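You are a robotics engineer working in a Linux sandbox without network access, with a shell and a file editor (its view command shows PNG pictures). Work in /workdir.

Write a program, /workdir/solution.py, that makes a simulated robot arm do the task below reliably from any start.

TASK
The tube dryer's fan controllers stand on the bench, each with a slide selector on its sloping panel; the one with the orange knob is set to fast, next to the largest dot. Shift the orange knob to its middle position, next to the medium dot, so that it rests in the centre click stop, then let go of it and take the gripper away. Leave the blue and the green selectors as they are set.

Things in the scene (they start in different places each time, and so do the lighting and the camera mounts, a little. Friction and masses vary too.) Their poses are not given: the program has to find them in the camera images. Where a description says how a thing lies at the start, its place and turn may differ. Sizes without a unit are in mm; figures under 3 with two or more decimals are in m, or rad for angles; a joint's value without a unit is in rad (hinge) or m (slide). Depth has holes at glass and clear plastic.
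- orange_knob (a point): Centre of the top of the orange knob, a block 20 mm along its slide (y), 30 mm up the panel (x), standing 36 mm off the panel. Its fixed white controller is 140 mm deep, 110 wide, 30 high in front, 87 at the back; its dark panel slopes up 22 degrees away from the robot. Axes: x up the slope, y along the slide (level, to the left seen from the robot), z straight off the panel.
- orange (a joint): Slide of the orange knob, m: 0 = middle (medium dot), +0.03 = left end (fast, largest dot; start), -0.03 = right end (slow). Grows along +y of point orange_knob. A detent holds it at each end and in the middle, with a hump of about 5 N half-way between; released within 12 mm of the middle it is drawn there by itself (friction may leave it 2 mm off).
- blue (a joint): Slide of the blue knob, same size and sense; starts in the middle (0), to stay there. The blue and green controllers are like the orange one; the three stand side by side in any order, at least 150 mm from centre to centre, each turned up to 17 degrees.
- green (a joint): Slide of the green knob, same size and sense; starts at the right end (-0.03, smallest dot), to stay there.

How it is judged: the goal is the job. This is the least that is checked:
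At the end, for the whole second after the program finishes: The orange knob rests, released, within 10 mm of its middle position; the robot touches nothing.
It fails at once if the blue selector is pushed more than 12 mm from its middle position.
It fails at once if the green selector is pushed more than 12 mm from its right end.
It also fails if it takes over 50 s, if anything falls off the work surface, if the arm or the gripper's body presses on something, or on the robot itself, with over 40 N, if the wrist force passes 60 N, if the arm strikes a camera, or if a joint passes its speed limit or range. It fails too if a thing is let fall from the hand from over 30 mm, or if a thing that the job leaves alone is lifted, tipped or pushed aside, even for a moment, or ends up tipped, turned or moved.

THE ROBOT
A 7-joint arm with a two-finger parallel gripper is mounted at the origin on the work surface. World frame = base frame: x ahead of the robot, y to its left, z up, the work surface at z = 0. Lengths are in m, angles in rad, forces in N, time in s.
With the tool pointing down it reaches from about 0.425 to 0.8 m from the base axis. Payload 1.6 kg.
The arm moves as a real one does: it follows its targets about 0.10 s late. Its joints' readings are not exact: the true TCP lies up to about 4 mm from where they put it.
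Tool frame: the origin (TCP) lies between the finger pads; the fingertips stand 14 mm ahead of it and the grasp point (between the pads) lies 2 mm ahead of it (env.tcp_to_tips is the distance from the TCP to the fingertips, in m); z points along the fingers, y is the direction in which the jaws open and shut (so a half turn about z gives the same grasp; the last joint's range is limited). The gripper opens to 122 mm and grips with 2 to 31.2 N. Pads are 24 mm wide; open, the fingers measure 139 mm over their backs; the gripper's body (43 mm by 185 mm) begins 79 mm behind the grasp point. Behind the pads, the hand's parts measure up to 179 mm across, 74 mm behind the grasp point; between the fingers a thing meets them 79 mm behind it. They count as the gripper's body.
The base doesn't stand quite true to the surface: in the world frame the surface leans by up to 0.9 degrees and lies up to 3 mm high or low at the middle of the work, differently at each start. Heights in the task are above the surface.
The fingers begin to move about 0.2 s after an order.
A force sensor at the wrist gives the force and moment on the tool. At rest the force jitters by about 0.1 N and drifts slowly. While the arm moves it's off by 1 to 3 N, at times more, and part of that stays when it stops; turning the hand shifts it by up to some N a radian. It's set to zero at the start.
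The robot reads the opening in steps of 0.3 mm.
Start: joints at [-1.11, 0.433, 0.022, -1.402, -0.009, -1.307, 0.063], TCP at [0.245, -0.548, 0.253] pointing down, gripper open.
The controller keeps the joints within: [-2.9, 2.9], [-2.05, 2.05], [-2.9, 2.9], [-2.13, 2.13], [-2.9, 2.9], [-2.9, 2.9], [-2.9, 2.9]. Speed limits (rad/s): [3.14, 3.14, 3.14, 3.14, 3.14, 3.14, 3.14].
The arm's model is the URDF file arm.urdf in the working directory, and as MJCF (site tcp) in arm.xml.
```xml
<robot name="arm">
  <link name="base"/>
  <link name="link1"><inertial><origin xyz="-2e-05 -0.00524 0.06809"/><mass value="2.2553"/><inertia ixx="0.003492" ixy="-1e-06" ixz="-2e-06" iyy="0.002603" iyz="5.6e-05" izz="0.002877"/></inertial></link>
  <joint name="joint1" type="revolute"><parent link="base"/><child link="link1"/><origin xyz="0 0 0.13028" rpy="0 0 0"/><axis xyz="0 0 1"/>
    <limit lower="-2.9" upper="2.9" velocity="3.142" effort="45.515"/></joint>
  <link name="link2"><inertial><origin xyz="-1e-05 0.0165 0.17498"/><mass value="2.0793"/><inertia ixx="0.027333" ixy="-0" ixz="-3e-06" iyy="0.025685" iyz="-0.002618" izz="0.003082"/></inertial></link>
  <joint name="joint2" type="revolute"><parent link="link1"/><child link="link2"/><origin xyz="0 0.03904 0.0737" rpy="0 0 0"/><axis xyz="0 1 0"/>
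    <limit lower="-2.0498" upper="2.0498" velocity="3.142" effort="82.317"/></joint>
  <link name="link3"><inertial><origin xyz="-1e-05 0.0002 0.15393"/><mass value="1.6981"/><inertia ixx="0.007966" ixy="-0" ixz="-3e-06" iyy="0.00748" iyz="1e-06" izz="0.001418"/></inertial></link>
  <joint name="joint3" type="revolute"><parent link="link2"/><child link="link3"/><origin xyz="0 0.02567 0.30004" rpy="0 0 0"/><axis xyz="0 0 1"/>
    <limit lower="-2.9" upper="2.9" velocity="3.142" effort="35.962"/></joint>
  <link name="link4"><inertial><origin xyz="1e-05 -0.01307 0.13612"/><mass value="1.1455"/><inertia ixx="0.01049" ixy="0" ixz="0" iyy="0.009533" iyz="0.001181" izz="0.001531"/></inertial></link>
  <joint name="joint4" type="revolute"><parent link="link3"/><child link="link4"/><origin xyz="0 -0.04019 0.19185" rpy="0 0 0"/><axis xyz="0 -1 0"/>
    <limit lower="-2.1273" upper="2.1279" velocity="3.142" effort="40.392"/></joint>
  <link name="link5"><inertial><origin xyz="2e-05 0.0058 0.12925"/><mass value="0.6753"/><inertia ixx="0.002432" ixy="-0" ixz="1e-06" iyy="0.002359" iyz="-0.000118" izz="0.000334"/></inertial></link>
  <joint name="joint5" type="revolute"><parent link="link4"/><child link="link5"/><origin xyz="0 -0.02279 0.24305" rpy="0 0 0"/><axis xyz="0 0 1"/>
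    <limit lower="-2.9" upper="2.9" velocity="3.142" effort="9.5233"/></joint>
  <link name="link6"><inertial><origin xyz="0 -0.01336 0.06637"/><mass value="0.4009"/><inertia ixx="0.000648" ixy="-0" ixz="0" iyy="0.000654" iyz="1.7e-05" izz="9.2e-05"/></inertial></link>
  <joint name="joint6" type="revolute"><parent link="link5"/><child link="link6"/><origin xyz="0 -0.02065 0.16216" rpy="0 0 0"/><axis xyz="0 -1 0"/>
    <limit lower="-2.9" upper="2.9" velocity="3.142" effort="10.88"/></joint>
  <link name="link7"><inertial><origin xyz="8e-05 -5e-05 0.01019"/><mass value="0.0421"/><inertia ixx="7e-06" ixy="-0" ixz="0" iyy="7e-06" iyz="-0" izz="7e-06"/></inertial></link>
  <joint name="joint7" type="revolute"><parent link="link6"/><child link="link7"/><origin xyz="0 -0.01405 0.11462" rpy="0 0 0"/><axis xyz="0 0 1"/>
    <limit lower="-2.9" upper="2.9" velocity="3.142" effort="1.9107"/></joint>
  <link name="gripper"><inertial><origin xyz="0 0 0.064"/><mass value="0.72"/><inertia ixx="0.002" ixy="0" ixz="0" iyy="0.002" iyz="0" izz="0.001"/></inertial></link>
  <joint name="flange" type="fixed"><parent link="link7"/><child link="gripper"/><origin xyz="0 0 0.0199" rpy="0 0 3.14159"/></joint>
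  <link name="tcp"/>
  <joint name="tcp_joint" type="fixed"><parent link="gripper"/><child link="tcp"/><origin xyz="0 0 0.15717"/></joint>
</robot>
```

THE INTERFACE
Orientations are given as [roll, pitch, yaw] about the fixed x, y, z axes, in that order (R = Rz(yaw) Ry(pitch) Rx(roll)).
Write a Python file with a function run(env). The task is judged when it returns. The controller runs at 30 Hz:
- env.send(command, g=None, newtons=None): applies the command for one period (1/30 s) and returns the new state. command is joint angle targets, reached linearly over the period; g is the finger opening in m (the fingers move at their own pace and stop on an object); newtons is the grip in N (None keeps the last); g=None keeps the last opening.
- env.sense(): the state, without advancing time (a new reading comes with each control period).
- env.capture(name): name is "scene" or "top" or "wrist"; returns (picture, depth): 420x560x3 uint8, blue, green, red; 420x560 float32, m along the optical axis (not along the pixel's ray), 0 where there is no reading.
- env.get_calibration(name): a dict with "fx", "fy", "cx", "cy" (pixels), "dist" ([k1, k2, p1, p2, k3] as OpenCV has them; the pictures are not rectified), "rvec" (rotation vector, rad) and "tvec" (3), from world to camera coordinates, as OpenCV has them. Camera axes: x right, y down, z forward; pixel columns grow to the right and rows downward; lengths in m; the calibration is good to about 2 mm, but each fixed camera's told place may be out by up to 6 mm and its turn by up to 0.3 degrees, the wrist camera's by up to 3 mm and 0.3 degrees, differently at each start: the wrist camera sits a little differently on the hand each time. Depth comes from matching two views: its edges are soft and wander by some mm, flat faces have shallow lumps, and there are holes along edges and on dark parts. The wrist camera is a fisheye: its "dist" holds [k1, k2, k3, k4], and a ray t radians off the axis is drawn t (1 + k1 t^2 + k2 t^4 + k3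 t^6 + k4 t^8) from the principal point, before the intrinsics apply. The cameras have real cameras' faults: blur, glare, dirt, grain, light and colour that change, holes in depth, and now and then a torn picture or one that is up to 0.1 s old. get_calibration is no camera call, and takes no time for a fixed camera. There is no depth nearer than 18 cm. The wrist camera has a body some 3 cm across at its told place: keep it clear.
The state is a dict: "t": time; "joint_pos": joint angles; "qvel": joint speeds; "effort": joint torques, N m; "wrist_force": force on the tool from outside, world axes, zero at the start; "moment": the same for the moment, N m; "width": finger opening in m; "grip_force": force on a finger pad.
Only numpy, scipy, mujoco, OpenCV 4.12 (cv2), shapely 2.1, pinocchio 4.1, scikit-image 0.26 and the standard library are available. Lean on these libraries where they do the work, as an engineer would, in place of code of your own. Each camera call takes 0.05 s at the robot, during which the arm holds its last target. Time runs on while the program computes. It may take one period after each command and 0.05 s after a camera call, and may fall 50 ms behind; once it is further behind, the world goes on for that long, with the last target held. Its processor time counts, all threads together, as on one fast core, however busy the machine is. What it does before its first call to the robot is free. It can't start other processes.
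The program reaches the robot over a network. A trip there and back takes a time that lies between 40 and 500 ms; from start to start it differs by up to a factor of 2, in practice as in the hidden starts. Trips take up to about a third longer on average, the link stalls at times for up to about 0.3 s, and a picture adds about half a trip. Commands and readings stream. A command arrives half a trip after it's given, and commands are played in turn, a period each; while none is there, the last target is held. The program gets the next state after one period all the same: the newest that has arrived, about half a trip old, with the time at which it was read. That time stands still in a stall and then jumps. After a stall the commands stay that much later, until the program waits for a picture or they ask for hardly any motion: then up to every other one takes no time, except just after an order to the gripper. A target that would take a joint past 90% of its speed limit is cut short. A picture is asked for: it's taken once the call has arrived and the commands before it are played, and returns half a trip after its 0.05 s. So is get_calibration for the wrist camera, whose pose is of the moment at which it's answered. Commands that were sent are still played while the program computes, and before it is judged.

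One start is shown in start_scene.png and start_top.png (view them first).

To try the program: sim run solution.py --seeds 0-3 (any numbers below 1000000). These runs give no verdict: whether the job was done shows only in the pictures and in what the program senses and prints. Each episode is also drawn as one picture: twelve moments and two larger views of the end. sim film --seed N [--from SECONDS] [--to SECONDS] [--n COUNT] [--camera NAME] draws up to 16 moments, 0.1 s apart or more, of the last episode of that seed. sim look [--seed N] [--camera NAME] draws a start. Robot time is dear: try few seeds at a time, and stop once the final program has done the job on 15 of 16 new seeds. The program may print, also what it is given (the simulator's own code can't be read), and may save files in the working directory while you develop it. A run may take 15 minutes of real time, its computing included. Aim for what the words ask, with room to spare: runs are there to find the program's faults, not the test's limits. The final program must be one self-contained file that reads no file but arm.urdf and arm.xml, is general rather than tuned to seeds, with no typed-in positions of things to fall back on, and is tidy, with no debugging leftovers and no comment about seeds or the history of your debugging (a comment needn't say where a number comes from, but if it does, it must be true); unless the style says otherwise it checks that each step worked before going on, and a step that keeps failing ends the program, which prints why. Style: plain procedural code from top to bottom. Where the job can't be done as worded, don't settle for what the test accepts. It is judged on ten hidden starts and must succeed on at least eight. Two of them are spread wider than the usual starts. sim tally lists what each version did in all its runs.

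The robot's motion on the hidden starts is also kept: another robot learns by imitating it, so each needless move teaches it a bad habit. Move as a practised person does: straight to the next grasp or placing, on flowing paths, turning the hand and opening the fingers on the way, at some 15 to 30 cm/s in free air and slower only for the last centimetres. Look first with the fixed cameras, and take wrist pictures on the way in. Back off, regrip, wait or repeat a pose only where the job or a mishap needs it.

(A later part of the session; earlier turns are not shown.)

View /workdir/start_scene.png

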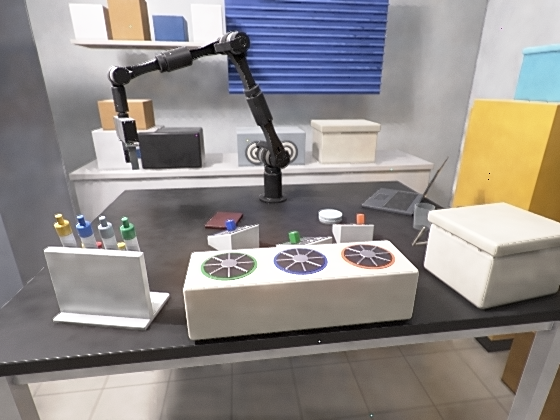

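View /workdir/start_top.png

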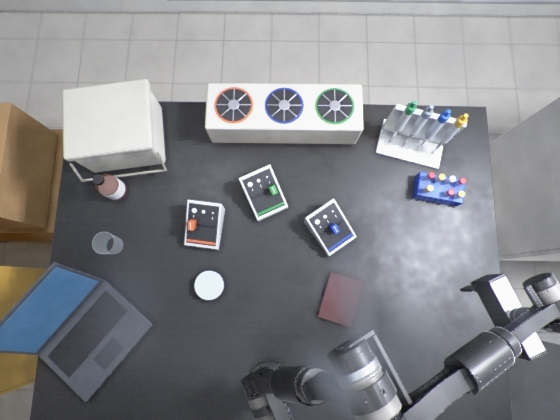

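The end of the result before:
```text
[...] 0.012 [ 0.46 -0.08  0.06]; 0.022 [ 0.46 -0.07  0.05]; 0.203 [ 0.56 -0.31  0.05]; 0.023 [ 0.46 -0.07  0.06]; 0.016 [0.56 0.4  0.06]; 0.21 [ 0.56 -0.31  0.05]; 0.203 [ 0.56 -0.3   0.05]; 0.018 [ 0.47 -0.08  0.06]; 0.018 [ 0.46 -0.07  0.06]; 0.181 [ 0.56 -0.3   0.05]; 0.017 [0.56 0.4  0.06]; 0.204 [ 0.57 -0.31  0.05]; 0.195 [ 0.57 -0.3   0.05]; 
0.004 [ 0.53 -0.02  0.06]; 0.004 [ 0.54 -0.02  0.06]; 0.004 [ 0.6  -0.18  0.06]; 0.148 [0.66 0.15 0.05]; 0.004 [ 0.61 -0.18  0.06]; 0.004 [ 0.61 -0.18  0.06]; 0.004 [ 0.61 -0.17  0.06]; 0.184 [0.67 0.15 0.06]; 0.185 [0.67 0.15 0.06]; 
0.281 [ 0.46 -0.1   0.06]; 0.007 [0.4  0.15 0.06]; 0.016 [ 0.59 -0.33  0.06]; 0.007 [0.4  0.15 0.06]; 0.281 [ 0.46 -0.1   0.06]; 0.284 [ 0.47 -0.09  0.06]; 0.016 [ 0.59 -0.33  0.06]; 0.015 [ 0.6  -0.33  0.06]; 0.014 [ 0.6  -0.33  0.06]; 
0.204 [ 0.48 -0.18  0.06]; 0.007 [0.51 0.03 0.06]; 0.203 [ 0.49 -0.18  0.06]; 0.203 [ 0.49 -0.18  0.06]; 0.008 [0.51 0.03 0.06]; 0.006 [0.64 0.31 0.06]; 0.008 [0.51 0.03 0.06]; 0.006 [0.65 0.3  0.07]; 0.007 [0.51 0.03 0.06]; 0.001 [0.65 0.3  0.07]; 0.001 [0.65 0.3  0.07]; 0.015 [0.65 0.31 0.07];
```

```bash
cd /workdir; sim run solution.py --seeds 100-105
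```

```text
seed 100: ran (12.33 s)
  peaks (forces smoothed over 0.04 s; joint_speed as a share of its limit): {'wrist_N': 16.64, 'joint_speed': 0.23}
  printed:
    done: the orange knob rests -0.7 mm from the middle
seed 101: ran (12.27 s)
  peaks (forces smoothed over 0.04 s; joint_speed as a share of its limit): {'wrist_N': 15.71, 'joint_speed': 0.24}
  printed:
    done: the orange knob rests +0.0 mm from the middle
seed 102: ran (13.72 s)
  peaks (forces smoothed over 0.04 s; joint_speed as a share of its limit): {'wrist_N': 25.73, 'joint_speed': 0.18}
  printed:
    done: the orange knob rests +0.3 mm from the middle
seed 103: ran (13.12 s)
  peaks (forces smoothed over 0.04 s; joint_speed as a share of its limit): {'wrist_N': 18.99, 'joint_speed': 0.4}
  printed:
    done: the orange knob rests -0.5 mm from the middle
seed 104: ran (15.49 s)
  peaks (forces smoothed over 0.04 s; joint_speed as a share of its limit): {'wrist_N': 26.82, 'joint_speed': 0.21}
  printed:
    done: the orange knob rests +0.0 mm from the middle
seed 105: ran (12.57 s)
  peaks (forces smoothed over 0.04 s; joint_speed as a share of its limit): {'wrist_N': 19.43, 'joint_speed': 0.29}
  printed:
    done: the orange knob rests -0.2 mm from the middle
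seed 100 drawn, picture: /workdir/pics/film_24_100.png
seed 101 drawn, picture: /workdir/pics/film_24_101.png
seed 102 drawn, picture: /workdir/pics/film_24_102.png
seed 103 drawn, picture: /workdir/pics/film_24_103.png
seed 104 drawn, picture: /workdir/pics/film_24_104.png
seed 105 drawn, picture: /workdir/pics/film_24_105.png
6 run
```

View /workdir/pics/film_24_104.png

```bash
cd /workdir; cat > dev/ends.py <<'E'
import sys,glob,cv2,numpy as np
t=[cv2.imread(sorted(glob.glob('pics/film_*_%s.png'%s))[-1])[675:1125] for s in sys.argv[1:]]
t=[np.hstack([cv2.resize(i[130:290,170:430],None,fx=2,fy=2),cv2.resize(i[50:370,640:1160],(520,320))]) for i in t]
if len(t)%2: t.append(t[0]*0)
cv2.imwrite('dev/ends.png',np.vstack([np.hstack(t[i:i+2]) for i in range(0,len(t),2)]))
E
python dev/ends.py 100 101 102 103 104 105; cat solution.py
```

View /workdir/dev/ends.png

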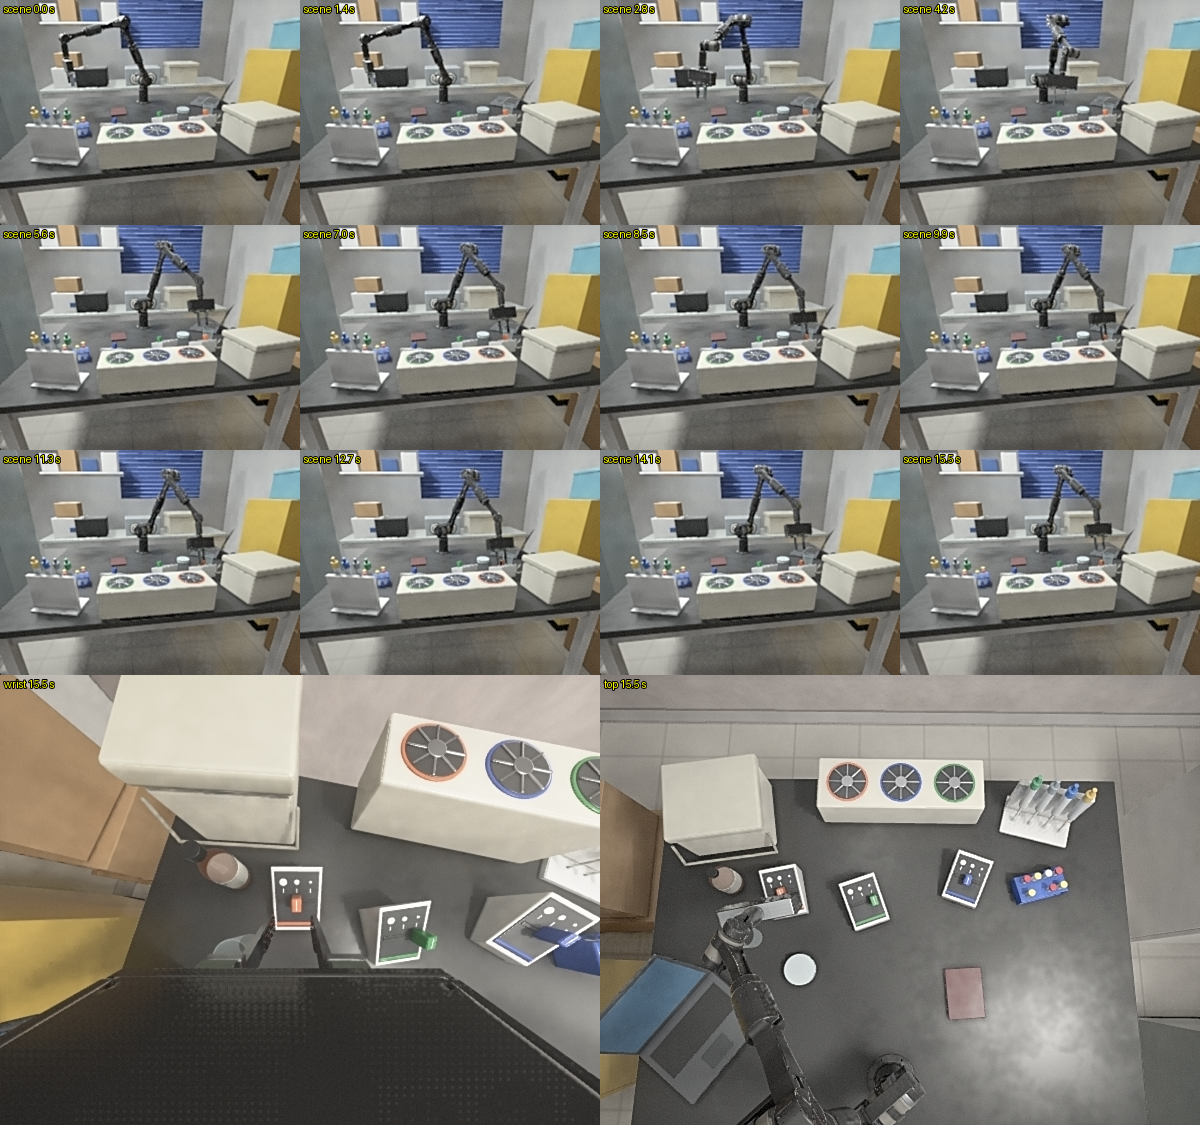

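```text
"""Slide the orange fan selector from its fast stop to its middle stop.

The top camera finds the controller, a wrist picture from just above the knob
refines its pose, the hand pinches the knob, slides it, lets go and lifts away,
and a last wrist picture checks where the knob rests. The slide is heavily
damped and the arm is springy, so the knob is moved by a steady, limited push
that eases off as the joint readings show it arriving.

Panel frame: origin at the centre of the sloping face, x up the slope, y along
the slide to the left, z off the face. Lengths are in m.
"""
import itertools

import cv2
import mujoco
import numpy as np
from scipy import ndimage
from scipy.spatial.distance import cdist
from scipy.spatial.transform import Rotation

DT = 1 / 30
IMAGE_SHAPE = (420, 560)
TRIES = 3

SLOPE = np.radians(22)
FACE_SIZE = np.array([0.140 / np.cos(SLOPE), 0.110])
KNOB_SIZE = np.array([0.030, 0.020, 0.036])
CENTRED = 0.005          # a knob seen this near the middle is in its click stop

GRASP_HEIGHT = 0.027     # TCP above the face
HOVER = 0.090            # TCP back from the grasp; keeps the knob in depth range
JAW_GAP = 0.015          # between each open pad and the knob
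GRIP_FORCE = 22.0
PUSH_FORCE = 18.0        # most that is asked for along the slide
BUMP_FORCE = 15.0        # change of wrist force that stops the way down
JAM_FORCE = 35.0         # change of wrist force that stops the push
JOINT_STIFFNESS = np.array([350, 900, 450, 450, 120, 150, 20])   # N m/rad, roughly
CLEARANCE = 0.020        # wanted between the hand and its surroundings
BODY_CORNER = np.array([0.0215, 0.0925, -0.072])   # underside of the hand, tool frame

# Grips in order of preference, as (tilt from the vertical, turn about the fingers).
# Jaws along the slide allow any tilt, which near controllers need for reach; jaws
# across it turn the hand's long side away from a tall neighbour.
GRIPS = [(np.radians(tilt), 0.0) for tilt in (22, 15, 8, 0, -8, -15)]
GRIPS += [(SLOPE, -np.pi / 2), (SLOPE, np.pi / 2)]

MODEL = mujoco.MjModel.from_xml_path("arm.xml")
DATA = mujoco.MjData(MODEL)


class StepFailed(Exception):
    """A step that could not be done; the message says why."""


# ---------------------------------------------------------------- kinematics

def tool_pose(q):
    """Position and rotation of the TCP at joint angles q."""
    DATA.qpos[:] = q
    mujoco.mj_kinematics(MODEL, DATA)
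    tcp = DATA.site("tcp")
    return tcp.xpos.copy(), tcp.xmat.reshape(3, 3).copy()


def tool_jacobian(q):
    """The TCP's 6 x 7 Jacobian (linear rows first) at joint angles q."""
    tool_pose(q)
    mujoco.mj_comPos(MODEL, DATA)
    jacobian = np.zeros((6, 7))
    mujoco.mj_jacSite(MODEL, DATA, jacobian[:3], jacobian[3:], MODEL.site("tcp").id)
    return jacobian


def solve_ik(position, rotation, q, margin=0.025):
    """Joint angles near q for a tool pose, with joint 3 held; None if out of reach."""
    limit = MODEL.jnt_range[:, 1] - margin
    for _ in range(50):
        p, r = tool_pose(q)
        error = np.r_[position - p, Rotation.from_matrix(rotation @ r.T).as_rotvec()]
        if np.linalg.norm(error) < 5e-5:
            return q
        jacobian = tool_jacobian(q)
        jacobian[:, 2] = 0
        step = jacobian.T @ np.linalg.solve(jacobian @ jacobian.T + 1e-4 * np.eye(6), error)
        q = np.clip(q + step / max(1.0, np.abs(step).max() / 0.4), -limit, limit)
    return None


def sloped_axes(yaw, slope=SLOPE):
    """Axes (as columns) of a face that rises by slope in the direction yaw."""
    return Rotation.from_euler("ZY", [yaw, -slope]).as_matrix()


# ---------------------------------------------------------------- perception

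def pixel_rays(calibration):
    """Each pixel's ray in camera axes, scaled to unit depth."""
    c = calibration
    matrix = np.array([[c["fx"], 0, c["cx"]], [0, c["fy"], c["cy"]], [0, 0, 1]])
    dist = np.asarray(c["dist"], float)
    pixels = np.dstack(np.indices(IMAGE_SHAPE, float)[::-1]).reshape(-1, 1, 2)
    undistort = cv2.fisheye.undistortPoints if len(dist) == 4 else cv2.undistortPoints
    xy = undistort(pixels, matrix, dist).reshape(*IMAGE_SHAPE, 2)
    return np.dstack([xy, np.ones(IMAGE_SHAPE)]).astype(np.float32)


def camera_pose(calibration):
    """Position and rotation of a camera in the world."""
    rotation = Rotation.from_rotvec(calibration["rvec"]).as_matrix().T
    return -rotation @ calibration["tvec"], rotation


def make_view(picture, depth, rays, eye, rotation):
    """Each pixel's world ray, world point (NaN without depth) and warmth (red over blue)."""
    blue, _, red = cv2.split(picture.astype(np.float32))
    warmth = (red - blue) / (red + blue + 40)
    depth = cv2.medianBlur(depth, 3)
    rays = cv2.transform(rays, rotation)
    points = rays * np.where(depth > 0, depth, np.nan)[..., None] + eye.astype(np.float32)
    return {"warmth": warmth, "eye": eye, "rays": rays, "points": points}


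def crop_view(view, centre, radius):
    """The part of a view that shows the surroundings of a point."""
    near = np.linalg.norm(view["points"][::4, ::4] - centre, axis=2) < radius
    x, y, w, h = 4 * np.array(cv2.boundingRect(near.astype(np.uint8)))
    return {key: value if key == "eye" else value[y:y + h, x:x + w] for key, value in view.items()}


def fit_panel(view, near, tolerance):
    """(centre, yaw) of the controller face at or under a point; None if there is none."""
    offsets = view["points"] - near
    distance = np.linalg.norm(offsets, axis=2)
    raised = view["points"][..., 2] > 0.02
    close = raised & (distance < 0.08)
    if close.sum() < 200:
        return None

    # The plane of the known slope that holds the most points.
    sample = offsets[close][::1 + close.sum() // 1000]
    normals = np.array([sloped_axes(a)[:, 2] for a in np.radians(np.arange(-72, 73, 6))])
    levels = np.arange(-0.056, 0.016, 0.002)
    votes = (np.abs((normals @ sample.T)[:, None] - levels[:, None]) < tolerance).sum(axis=2)
    i, j = np.unravel_index(votes.argmax(), votes.shape)
    normal, anchor = normals[i], normals[i] * levels[j]

    # Grow it into the whole connected face.
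    for _ in range(3):
        flat = raised & (distance < 0.16) & (np.abs((offsets - anchor) @ normal) < tolerance)
        labels, _ = ndimage.label(ndimage.binary_opening(flat, np.ones((3, 3))))
        counts = np.bincount(labels[close], minlength=2)[1:]
        if counts.max() < 100:
            return None
        face = offsets[labels == 1 + counts.argmax()].astype(float)
        anchor = face.mean(axis=0)
        normal = np.linalg.eigh(np.cov(face.T))[1][:, 0]
        normal *= np.sign(normal[2])
    if abs(np.arccos(normal[2]) - SLOPE) > np.radians(6):
        return None

    # Its outline gives the turn and the centre.
    yaw = np.arctan2(-normal[1], -normal[0])
    outline = (face - anchor) @ sloped_axes(yaw)[:, :2]
    angle = cv2.minAreaRect(outline.astype(np.float32))[2]
    yaw += np.radians((angle + 45) % 90 - 45) * np.cos(SLOPE)
    axes = sloped_axes(yaw)[:, :2]
    low, high = np.percentile((face - anchor) @ axes, [0.5, 99.5], axis=0)
    if np.abs(high - low - FACE_SIZE).max() > 2 * tolerance:
        return None
    return near + anchor + axes @ (low + high) / 2, yaw


def read_slide(view, panel):
    """The slide value at which a knob's outline covers the most orange; None without orange."""
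    centre, yaw = panel
    axes = sloped_axes(yaw)
    eye = (view["eye"] - centre) @ axes
    rays = view["rays"].reshape(-1, 3) @ axes

    # The span of y over which each ray crosses the space that the knob slides in.
    at_x = (np.array([[-0.5], [0.5]]) * KNOB_SIZE[0] - eye[0]) / rays[:, 0]
    at_z = (np.array([[0.0], [KNOB_SIZE[2]]]) - eye[2]) / rays[:, 2]
    enter = np.maximum(at_x.min(axis=0), at_z.min(axis=0))
    leave = np.minimum(at_x.max(axis=0), at_z.max(axis=0))
    span = np.sort(eye[1] + np.array([enter, leave]) * rays[:, 1], axis=0)
    crossing = (enter < leave) & (span[0] < FACE_SIZE[1] / 2) & (span[1] > -FACE_SIZE[1] / 2)
    if crossing.sum() < 100:
        return None
    span, warmth = span[:, crossing], view["warmth"].ravel()[crossing]

    slides = np.arange(-0.040, 0.0401, 0.0005)[:, None]
    covered = (span[0] < slides + KNOB_SIZE[1] / 2) & (span[1] > slides - KNOB_SIZE[1] / 2)
    score = covered @ (warmth - np.median(warmth)) / np.maximum(covered.sum(axis=1), 1)
    if score.max() < 0.05:
        return None
    return float(slides[score > 0.93 * score.max()].mean())


def find_selector(view, near, tolerance):
    """(panel, slide value) of the orange selector at a point; None if it is not there."""
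    view = crop_view(view, near, 0.16)
    panel = fit_panel(view, near, tolerance)
    slide = None if panel is None else read_slide(view, panel)
    return None if slide is None else (panel, slide)


def warm_spots(view):
    """Centres of the red to yellow patches at the height of a controller, strongest first."""
    height = view["points"][..., 2]
    level = (height > 0.025) & (height < 0.125)
    warmth = cv2.blur(view["warmth"], (3, 3))
    warmth -= np.median(warmth[level])
    labels, _ = ndimage.label(level & (warmth > 0.045))
    strength = np.bincount(labels.ravel(), weights=warmth.ravel())[1:]
    for label in 1 + np.argsort(-strength)[:25]:
        yield np.median(view["points"][labels == label], axis=0)


def look_from_top(env):
    """The orange selector's panel and slide value, and the points of the whole scene."""
    calibration = env.get_calibration("top")
    rays = pixel_rays(calibration)
    for _ in range(TRIES):
        view = make_view(*env.capture("top"), rays, *camera_pose(calibration))
        for spot in warm_spots(view):
            found = find_selector(view, spot, 0.008)
            if found is not None:
                return *found, view["points"].reshape(-1, 3)
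    raise StepFailed("the top camera shows no controller with an orange knob")


def wrist_camera(env):
    """The wrist camera's rays and its pose in the tool frame; the arm must be still."""
    calibration = env.get_calibration("wrist")
    eye, rotation = camera_pose(calibration)
    p, r = tool_pose(env.sense()["joint_pos"])
    return {"rays": pixel_rays(calibration), "eye": r.T @ (eye - p), "rotation": r.T @ rotation}


def look_from_wrist(env, q, camera, panel):
    """The panel and slide value as seen from the hand, which has just arrived at q."""
    for _ in range(TRIES):
        for _ in range(6):   # the arm lags, and a picture may be a little old
            env.send(q)
        picture, depth = env.capture("wrist")
        p, r = tool_pose(env.sense()["joint_pos"])
        view = make_view(picture, depth, camera["rays"], p + r @ camera["eye"], r @ camera["rotation"])
        found = find_selector(view, panel[0], 0.004)
        if found is not None:
            return found
    raise StepFailed("the wrist camera does not show the orange selector")


# ---------------------------------------------------------------- planning

def grasp_pose(panel, slide, grip):
    """Tool pose that holds the knob at a slide value."""
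    centre, yaw = panel
    tilt, turn = grip
    position = centre + sloped_axes(yaw) @ [0.0, slide, GRASP_HEIGHT]
    return position, sloped_axes(yaw, tilt) @ Rotation.from_euler("XZ", [np.pi, turn]).as_matrix()


def hover_pose(panel, slide, grip):
    """Tool pose back along the fingers from the grasp."""
    position, rotation = grasp_pose(panel, slide, grip)
    return position - HOVER * rotation[:, 2], rotation


def choose_grip(panel, slide, scene, camera, q):
    """The first grip in reach that keeps the hand clear, or else the clearest one."""
    around = np.linalg.norm(scene[:, :2] - panel[0][:2], axis=1) < 0.2
    tall = scene[around & (scene[:, 2] > panel[0][2] + 0.02) & (scene[:, 2] < 0.3)]
    underside = [BODY_CORNER * [x, y, 1] for x in (-1, 0, 1) for y in np.linspace(-1, 1, 13)]
    hand = np.array(underside + [camera["eye"] + [0.015, 0, 0.015]])
    options = []
    for margin, grip in itertools.product((0.12, 0.06), GRIPS):   # margin to the joint limits
        poses = [pose(panel, s, grip) for pose in (grasp_pose, hover_pose) for s in (slide, 0.0)]
        if any(solve_ik(p, r, q, margin) is None for p, r in poses):
            continue
        swept = np.vstack([hand @ r.T + p for p, r in poses])
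        beside = cdist(swept[:, :2], tall[:, :2])
        above = np.maximum(swept[:, 2:] - tall[:, 2], 0)   # solid below what is seen
        gap = np.hypot(beside, above).min(initial=np.inf)
        if gap >= CLEARANCE:
            return grip
        options.append((gap, grip))
    if not options:
        raise StepFailed("the orange knob is out of reach")
    gap, grip = max(options)
    if gap < 0.005:
        raise StepFailed("there is no room for the hand at the orange knob")
    return grip


def reach(pose, q):
    """Joint angles near q for a pose that the job needs."""
    q = solve_ik(*pose, q)
    if q is None:
        raise StepFailed("a pose at the orange knob is out of reach")
    return q


def progress(length, speed, speed_up, slow_down):
    """Share of a path done at each period, with smooth ramps of the given durations."""
    duration = max(length / speed + (speed_up + slow_down) / 2, speed_up + slow_down)
    t = np.arange(DT / 2, duration, DT)
    ramp = np.minimum(np.minimum(t / speed_up, (duration - t) / slow_down), 1)
    done = np.cumsum(1 - np.cos(np.pi * ramp))
    return done / done[-1]


def swing_path(q, goal):
    """Joint targets for one sweep through free air."""
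    points = [tool_pose(q + s * (goal - q))[0] for s in np.linspace(0, 1, 20)]
    length = np.linalg.norm(np.diff(points, axis=0), axis=1).sum()
    return [q + s * (goal - q) for s in progress(length, 0.27, 0.5, 0.7)]


def finger_path(q, pose, speed, speed_up, slow_down):
    """Joint targets along the fingers to a pose; turn and sideways offset are made up early."""
    start, start_rotation = tool_pose(q)
    goal, rotation = pose
    turn = Rotation.from_matrix(rotation @ start_rotation.T).as_rotvec()
    along = rotation[:, 2] * ((goal - start) @ rotation[:, 2])
    sideways = goal - start - along
    path = []
    for s in progress(np.linalg.norm(goal - start), speed, speed_up, slow_down):
        early = np.sin(np.pi / 2 * min(s / 0.6, 1))
        turned = Rotation.from_rotvec(early * turn).as_matrix() @ start_rotation
        q = reach((start + s * along + early * sideways, turned), q)
        path.append(q)
    return path


# ---------------------------------------------------------------- acting

def follow(env, path, opening=None):
    """Play joint targets in free air; returns the last one."""
    for q in path:
        env.send(q, g=opening)
    return path[-1]


def take_knob(env, q, pose, thickness):
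    """Go down and pinch the knob; returns the last target and whether the knob is held."""
    path = finger_path(q, pose, 0.16, 0.3, 0.6)
    at_rest = env.sense()["wrist_force"]
    for i, q in enumerate(path + [path[-1]] * 75):
        closing = i >= len(path) - 4   # the fingers start late, so they are ordered early
        state = env.send(q, g=0.0 if closing else None, newtons=GRIP_FORCE)
        push_back = (at_rest - state["wrist_force"]) @ pose[1][:, 2]
        if push_back > BUMP_FORCE:
            print("the hand met something on the way down")
            return q, False
        if state["width"] < thickness - 0.005:
            break
        if state["grip_force"] > 0.7 * GRIP_FORCE and state["width"] < thickness + 0.004:
            return q, True
    print("the fingers did not close on the knob")
    return q, False


def push_to_middle(env, q, panel, slide):
    """Push the held knob to the middle; returns the last target and the same without the push."""
    left = sloped_axes(panel[1])[:, 1]
    side = np.sign(slide)
    start, rotation = tool_pose(q)
    state = env.sense()
    at_rest = state["wrist_force"]
    held_at = tool_pose(state["joint_pos"])[0]
    wind_up = tool_jacobian(q)[:3].T @ (-side * left) / JOINT_STIFFNESS   # rad per N of push
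    travel = push = 0.0
    for _ in range(round(11 / DT)):
        moved = -side * left @ (tool_pose(state["joint_pos"])[0] - held_at)
        to_go = abs(slide) - moved
        if to_go < 0.002:
            break
        if np.linalg.norm(state["wrist_force"] - at_rest) > JAM_FORCE:
            print("the knob jammed")
            break
        travel += np.clip(moved - travel, 0, 0.02 * DT)
        push += np.clip(min(PUSH_FORCE, 2 + 1100 * to_go) - push, -40 * DT, 40 * DT)
        q = reach((start - side * left * travel, rotation), q)
        state = env.send(q + push * wind_up)
    else:
        print("the knob did not reach the middle in time")
    return q + push * wind_up, q


def release(env, pushing, q, opening):
    """Ease off from the target `pushing` to q and open the fingers clear of the knob."""
    follow(env, np.linspace(pushing, q, 7)[1:], opening)
    for _ in range(75):
        if env.send(q)["width"] > opening - 1.5 * JAW_GAP:
            return
    raise StepFailed("the fingers do not open")


def centre_knob(env):
    """Do the whole job; returns the slide value seen at the end."""
    panel, slide, scene = look_from_top(env)
    camera = wrist_camera(env)
    q = env.sense()["joint_pos"]
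    grip = choose_grip(panel, slide, scene, camera, q)
    thickness = KNOB_SIZE[1] if grip[1] == 0 else KNOB_SIZE[0]
    opening = thickness + 2 * JAW_GAP

    q = follow(env, swing_path(q, reach(hover_pose(panel, slide, grip), q)), opening)
    panel, slide = look_from_wrist(env, q, camera, panel)

    for _ in range(TRIES):
        q, held = take_knob(env, q, grasp_pose(panel, slide, grip), thickness)
        pushing, q = push_to_middle(env, q, panel, slide) if held else (q, q)
        release(env, pushing, q, opening)
        position, rotation = tool_pose(q)
        q = follow(env, finger_path(q, (position - HOVER * rotation[:, 2], rotation), 0.18, 0.4, 0.4))
        panel, slide = look_from_wrist(env, q, camera, panel)
        if abs(slide) < CENTRED:
            return slide
    raise StepFailed(f"after {TRIES} tries the knob is {slide * 1000:+.1f} mm from the middle")


def run(env):
    try:
        slide = centre_knob(env)
        print(f"done: the orange knob rests {slide * 1000:+.1f} mm from the middle")
    except StepFailed as reason:
        print(f"stopped: {reason}")
```

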